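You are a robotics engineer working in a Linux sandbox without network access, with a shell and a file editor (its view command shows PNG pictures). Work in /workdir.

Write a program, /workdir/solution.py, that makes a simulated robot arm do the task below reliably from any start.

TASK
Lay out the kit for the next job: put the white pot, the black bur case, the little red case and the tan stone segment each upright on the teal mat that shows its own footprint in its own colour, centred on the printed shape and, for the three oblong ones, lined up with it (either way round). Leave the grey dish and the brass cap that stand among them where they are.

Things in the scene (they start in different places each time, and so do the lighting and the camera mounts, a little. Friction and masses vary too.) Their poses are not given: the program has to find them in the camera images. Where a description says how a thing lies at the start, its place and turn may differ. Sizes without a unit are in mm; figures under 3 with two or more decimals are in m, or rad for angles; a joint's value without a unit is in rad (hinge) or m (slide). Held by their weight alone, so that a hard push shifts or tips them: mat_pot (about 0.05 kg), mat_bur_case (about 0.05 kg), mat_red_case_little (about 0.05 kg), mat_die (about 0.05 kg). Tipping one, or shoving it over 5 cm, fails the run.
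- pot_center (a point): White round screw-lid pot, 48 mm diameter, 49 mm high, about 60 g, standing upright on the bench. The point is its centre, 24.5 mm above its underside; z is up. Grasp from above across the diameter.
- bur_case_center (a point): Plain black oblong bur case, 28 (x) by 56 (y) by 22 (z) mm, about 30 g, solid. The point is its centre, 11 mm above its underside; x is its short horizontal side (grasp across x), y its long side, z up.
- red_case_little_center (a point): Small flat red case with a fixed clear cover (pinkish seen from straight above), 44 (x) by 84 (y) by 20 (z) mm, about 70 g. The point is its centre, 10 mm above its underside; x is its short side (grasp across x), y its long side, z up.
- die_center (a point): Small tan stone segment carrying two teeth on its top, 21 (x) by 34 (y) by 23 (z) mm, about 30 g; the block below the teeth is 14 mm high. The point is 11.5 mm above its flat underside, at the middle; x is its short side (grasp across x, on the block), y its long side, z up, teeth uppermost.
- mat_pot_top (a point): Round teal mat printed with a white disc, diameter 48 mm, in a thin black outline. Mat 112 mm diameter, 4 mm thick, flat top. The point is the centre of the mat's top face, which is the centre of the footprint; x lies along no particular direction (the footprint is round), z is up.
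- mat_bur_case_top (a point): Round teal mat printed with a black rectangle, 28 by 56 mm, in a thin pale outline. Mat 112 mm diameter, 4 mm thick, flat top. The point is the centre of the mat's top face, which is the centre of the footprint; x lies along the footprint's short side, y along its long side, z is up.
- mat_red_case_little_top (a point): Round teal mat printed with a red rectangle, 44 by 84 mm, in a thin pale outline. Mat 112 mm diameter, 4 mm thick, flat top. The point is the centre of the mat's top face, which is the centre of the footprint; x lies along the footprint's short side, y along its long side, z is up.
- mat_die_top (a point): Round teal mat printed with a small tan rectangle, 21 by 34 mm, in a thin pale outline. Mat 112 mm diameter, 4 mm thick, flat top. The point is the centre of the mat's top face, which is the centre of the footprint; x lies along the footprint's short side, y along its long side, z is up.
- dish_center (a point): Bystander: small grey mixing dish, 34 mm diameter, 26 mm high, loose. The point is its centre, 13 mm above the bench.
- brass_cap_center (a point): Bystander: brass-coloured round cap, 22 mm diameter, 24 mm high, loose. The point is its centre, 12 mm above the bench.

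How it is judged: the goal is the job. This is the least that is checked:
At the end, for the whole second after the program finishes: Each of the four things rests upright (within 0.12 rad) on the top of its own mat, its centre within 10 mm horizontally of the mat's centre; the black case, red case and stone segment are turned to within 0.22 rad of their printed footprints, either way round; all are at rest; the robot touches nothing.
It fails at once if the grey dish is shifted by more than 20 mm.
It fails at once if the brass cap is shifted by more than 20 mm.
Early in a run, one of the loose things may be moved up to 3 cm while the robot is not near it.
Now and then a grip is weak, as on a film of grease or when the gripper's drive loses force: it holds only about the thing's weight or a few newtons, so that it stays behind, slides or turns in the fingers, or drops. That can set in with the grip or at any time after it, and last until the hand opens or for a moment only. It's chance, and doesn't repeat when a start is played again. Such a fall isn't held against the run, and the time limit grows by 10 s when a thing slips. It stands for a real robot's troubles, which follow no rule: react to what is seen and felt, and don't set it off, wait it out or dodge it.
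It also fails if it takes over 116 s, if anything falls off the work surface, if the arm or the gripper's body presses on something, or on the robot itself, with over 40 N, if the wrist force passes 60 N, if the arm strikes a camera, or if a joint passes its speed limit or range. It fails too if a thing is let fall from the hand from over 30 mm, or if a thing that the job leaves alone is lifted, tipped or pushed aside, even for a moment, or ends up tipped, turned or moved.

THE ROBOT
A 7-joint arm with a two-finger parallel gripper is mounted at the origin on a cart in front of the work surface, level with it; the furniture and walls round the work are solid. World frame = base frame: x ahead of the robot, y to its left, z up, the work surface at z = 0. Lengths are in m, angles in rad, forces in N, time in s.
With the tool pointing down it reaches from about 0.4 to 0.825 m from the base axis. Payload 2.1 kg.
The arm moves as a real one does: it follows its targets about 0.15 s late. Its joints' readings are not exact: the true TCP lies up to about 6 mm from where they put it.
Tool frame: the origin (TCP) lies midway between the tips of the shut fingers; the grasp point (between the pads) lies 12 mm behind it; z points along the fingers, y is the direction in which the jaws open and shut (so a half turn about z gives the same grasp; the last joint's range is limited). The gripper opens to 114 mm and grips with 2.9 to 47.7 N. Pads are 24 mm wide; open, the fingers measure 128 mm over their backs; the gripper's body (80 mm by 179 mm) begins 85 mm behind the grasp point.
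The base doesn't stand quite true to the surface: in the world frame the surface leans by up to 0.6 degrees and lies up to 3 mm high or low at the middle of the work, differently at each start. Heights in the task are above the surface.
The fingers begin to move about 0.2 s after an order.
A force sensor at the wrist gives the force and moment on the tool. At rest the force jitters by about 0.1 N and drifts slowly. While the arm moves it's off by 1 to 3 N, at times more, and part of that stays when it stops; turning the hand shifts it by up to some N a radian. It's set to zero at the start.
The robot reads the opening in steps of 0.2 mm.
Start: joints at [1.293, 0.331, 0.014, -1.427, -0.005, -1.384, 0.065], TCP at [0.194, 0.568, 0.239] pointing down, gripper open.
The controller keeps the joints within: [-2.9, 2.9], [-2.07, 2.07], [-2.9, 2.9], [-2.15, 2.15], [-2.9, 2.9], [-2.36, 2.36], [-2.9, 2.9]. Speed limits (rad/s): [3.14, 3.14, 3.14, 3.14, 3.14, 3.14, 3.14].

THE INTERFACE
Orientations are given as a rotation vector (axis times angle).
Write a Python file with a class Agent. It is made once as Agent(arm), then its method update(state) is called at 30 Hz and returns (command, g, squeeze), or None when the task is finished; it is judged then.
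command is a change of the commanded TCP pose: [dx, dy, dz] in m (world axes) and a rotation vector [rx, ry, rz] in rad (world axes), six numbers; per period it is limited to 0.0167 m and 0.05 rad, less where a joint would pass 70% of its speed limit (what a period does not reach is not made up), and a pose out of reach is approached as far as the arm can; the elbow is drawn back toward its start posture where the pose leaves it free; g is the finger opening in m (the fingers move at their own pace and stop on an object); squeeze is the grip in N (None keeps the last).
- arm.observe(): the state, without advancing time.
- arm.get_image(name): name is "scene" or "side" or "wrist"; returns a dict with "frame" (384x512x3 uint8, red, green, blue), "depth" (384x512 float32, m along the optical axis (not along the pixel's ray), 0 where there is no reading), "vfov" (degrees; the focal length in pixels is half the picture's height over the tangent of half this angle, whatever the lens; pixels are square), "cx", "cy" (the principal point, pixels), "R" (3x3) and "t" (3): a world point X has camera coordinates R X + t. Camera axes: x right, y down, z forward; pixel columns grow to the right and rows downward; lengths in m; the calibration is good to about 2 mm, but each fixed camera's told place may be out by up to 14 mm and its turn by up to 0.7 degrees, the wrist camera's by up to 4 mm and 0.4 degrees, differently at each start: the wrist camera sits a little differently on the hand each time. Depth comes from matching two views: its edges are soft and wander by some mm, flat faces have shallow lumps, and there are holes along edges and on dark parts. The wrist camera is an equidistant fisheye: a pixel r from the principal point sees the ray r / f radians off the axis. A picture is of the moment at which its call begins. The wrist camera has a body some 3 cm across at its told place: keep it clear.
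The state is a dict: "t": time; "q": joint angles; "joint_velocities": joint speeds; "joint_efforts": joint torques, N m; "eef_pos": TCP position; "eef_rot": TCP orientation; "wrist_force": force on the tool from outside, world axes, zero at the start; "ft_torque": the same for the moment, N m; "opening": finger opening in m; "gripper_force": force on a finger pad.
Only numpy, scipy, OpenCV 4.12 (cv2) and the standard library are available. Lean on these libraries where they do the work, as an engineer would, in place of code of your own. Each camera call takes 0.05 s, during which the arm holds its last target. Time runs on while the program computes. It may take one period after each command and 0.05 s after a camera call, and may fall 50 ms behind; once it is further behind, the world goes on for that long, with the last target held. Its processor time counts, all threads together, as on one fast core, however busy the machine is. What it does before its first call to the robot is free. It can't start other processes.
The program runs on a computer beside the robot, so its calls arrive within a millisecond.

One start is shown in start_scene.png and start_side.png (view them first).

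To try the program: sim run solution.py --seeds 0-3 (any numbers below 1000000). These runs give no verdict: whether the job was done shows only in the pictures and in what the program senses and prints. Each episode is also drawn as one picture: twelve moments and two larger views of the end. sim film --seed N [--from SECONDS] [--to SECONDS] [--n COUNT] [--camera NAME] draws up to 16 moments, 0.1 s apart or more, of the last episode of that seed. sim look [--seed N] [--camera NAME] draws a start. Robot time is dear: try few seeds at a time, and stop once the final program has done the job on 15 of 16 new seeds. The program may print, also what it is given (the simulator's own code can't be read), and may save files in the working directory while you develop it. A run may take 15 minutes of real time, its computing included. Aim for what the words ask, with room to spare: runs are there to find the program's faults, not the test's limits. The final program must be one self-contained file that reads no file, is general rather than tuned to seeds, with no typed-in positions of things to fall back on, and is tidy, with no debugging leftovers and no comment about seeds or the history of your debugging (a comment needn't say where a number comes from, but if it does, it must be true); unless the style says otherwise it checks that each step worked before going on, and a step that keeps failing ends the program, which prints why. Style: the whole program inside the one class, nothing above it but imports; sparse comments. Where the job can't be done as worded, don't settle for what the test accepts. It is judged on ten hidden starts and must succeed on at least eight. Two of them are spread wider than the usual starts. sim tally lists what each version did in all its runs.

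View /workdir/start_scene.png

View /workdir/start_side.png

```bash
cd /workdir; ls -la; sim --help; sim run --help; sim look --help; sim film --help; python3 -V; nproc
```

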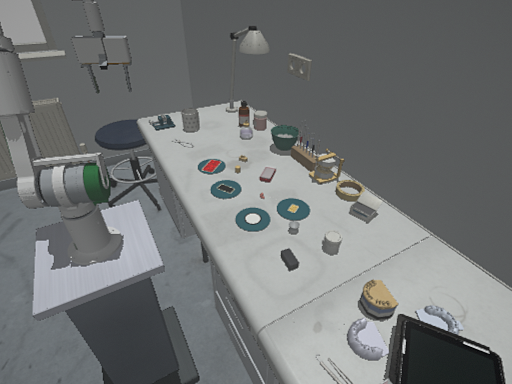

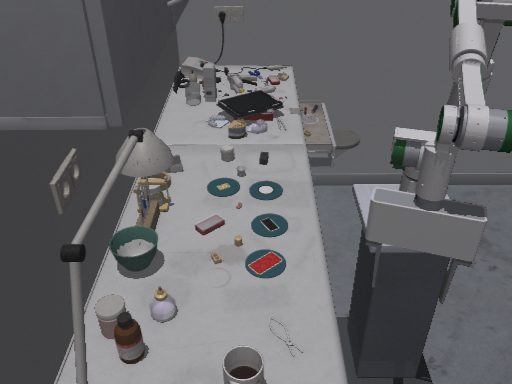

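```text
total 488
drwxr-xr-x  3 agent agent   4096 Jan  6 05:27 .
drwxr-xr-x 23 root  root    4096 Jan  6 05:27 ..
drwxr-xr-x  2 agent agent   4096 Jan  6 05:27 pics
-rw-r--r--  1 agent agent 249570 Jan  1  1970 start_scene.png
-rw-r--r--  1 agent agent 235535 Jan  1  1970 start_side.png
usage: sim [-h] {run,look,film,tally} ...

positional arguments:
  {run,look,film,tally}

options:
  -h, --help            show this help message and exit
usage: sim run [-h] [--seeds SEEDS] [--film] program

positional arguments:
  program

options:
  -h, --help     show this help message and exit
  --seeds SEEDS
  --film
usage: sim look [-h] [--seed SEED] [--camera CAMERA]

options:
  -h, --help       show this help message and exit
  --seed SEED
  --camera CAMERA
usage: sim film [-h] [--seed SEED] [--from START] [--to STOP] [--n N]
                [--camera CAMERA]

options:
  -h, --help       show this help message and exit
  --seed SEED
  --from START
  --to STOP
  --n N
  --camera CAMERA
Python 3.13.15
4
```

```bash
cd /workdir; mkdir -p d; cat > probe.py <<'E'
import numpy as np, pickle, time
from scipy.spatial.transform import Rotation as Ro
class Agent:
    def __init__(s, arm):
        s.arm=arm; s.g=s.run(); s.rec=[]; s.log=[]
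    def update(s, st):
        s.st=st; s.log.append(st)
        return next(s.g,None)
    def snap(s,names):
        for n in names:
            st=s.arm.observe(); im=s.arm.get_image(n); s.rec.append((n,st,im))
    def run(s):
        print(s.st)
        s.snap(['scene','side','wrist'])
        for n,_,im in s.rec: print(n,{k:v for k,v in im.items() if k not in('frame','depth')}, -im['R'].T@im['t'])
        p=np.array(s.st['eef_pos']); 
        for tg in ([0.45,0.35,0.3],[0.55,0.15,0.3],[0.55,0,0.3],[0.55,-0.15,0.3],[0.55,-0.15,0.18],[0.55,0.15,0.18]):
            tg=np.array(tg); n=int(np.linalg.norm(tg-p)/0.008)+1; d=(tg-p)/n
            for i in range(n): yield np.r_[d,0,0,0],0.114,None
            p=tg
            for i in range(20): yield np.zeros(6),0.114,None
            print(s.st['t'],s.st['eef_pos'],s.st['eef_rot'],s.st['q'],s.st['wrist_force'])
            s.snap(['wrist'])
        pickle.dump((s.rec,s.log),open('d/probe%d.pkl'%int(time.time()),'wb'))
E
sim run probe.py --seeds 0; ls d pics
```

```text
seed 0: ran (11.22 s)
  peaks (forces smoothed over 0.04 s; joint_speed as a share of its limit): {'wrist_N': 1.82, 'joint_speed': 0.18}
  printed:
    {'t': 0.0, 'q': array([ 1.2933331 ,  0.33060271,  0.01726604, -1.42729992, -0.00451152,
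           -1.38033874,  0.0666639 ]), 'joint_velocities': array([-1.06341584e-03, -7.00352160e-04, -8.11040056e-04,  3.87558040e-04,
           -1.45961653e-04,  2.34874963e-03,  2.24461989e-05]), 'joint_efforts': array([-3.49480173e-02, -2.40448216e+01, -9.45138375e-01,  1.25117978e+01,
           -5.98229712e-01, -1.09544252e-02,  2.61076660e-02]), 'eef_pos': array([0.19221651, 0.56978651, 0.23838974]), 'eef_rot': array([-2.55087512, -1.82849177, -0.00295123]), 'wrist_force': array([0., 0., 0.]), 'ft_torque': array([-0.00407574, -0.00263634, -0.00613056]), 'gripper_force': 0.0, 'opening': 0.113526}
    scene {'vfov': 66.39144869826619, 'cx': 259.1430161074088, 'cy': 189.23101929286344, 'R': array([[ 0.86493425, -0.50064105, -0.03531702],
           [-0.31613164, -0.48880707, -0.81309804],
           [ 0.38980705,  0.71444117, -0.58105445]]), 't': array([-0.4499154 ,  0.18161346,  0.85093673])} [ 0.11485987 -0.74441641  0.62622045]
    side {'vfov': 43.734493534080116, 'cx': 250.696077065564, 'cy': 189.58514024988273, 'R': array([[-0.99975656, -0.02143545, -0.00522965],
           [-0.00770439,  0.56124915, -0.82761104],
           [ 0.02067536, -0.82736927, -0.56127767]]), 't': array([0.50004571, 0.06464742, 1.47869061])} [0.46984959 1.19785857 0.886074  ]
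    wrist {'vfov': 65.70646984690485, 'cx': 257.93505495592194, 'cy': 186.66581950077813, 'R': array([[ 9.47338551e-01, -3.20233760e-01,  9.84938286e-05],
           [-3.08140750e-01, -9.11480328e-01,  2.72493835e-01],
           [-8.71719501e-02, -2.58174264e-01, -9.62157524e-01]]), 't': array([0.00374195, 0.5444521 , 0.58892187])} [0.21556045 0.64950015 0.4182754 ]
    2.2833 [0.45142584 0.34949091 0.30045705] [-2.55180566e+00 -1.83116439e+00 -2.19847612e-03] [ 0.80731636  0.27131387 -0.10932663 -1.37334558  0.02996496 -1.49705245
     -0.54508191] [-0.15905964  0.29035951  0.02752014]
    3.9333 [0.55214129 0.1496449  0.29941283] [-2.55160370e+00 -1.83186942e+00  7.65197013e-04] [ 0.43757762  0.28153596 -0.14222058 -1.36522046  0.03982097 -1.49821297
     -0.94734363] [-0.28947008  0.20148828 -0.24440803]
    5.2833 [ 0.55068528 -0.00075772  0.30017034] [-2.55062012 -1.83061669  0.00279064] [ 0.1896719   0.23928689 -0.15583086 -1.41694322  0.03762864 -1.49081754
     -1.20992422] [ 0.04187363 -0.09961567 -0.11487997]
    6.6333 [ 0.55194579 -0.15072107  0.29963707] [-2.55154063e+00 -1.82989977e+00  1.50641243e-03] [-0.08820601  0.28409543 -0.14984683 -1.36210128  0.0423567  -1.50039418
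     -1.47951191] [-0.18710165  0.17132501 -0.00361745]
    7.8833 [ 0.55162155 -0.1519056   0.17992321] [-2.55457613e+00 -1.82772929e+00  4.37492991e-04] [-0.12005403  0.32658136 -0.10760369 -1.5749406   0.03653686 -1.24259296
     -1.47588207] [0.09325842 0.15704436 0.21431408]
    9.8667 [0.55166561 0.14777695 0.18006782] [2.55587116e+00 1.82623386e+00 4.81256998e-04] [ 0.2925663   0.2984993   0.04278346 -1.60322554 -0.01353126 -1.23976933
     -0.90296263] [-0.10318224 -0.1836406  -0.10535968]
seed 0 drawn, picture: /workdir/pics/film_1_0.png
1 run
d:
probe1799213351.pkl

pics:
film_1_0.png
```

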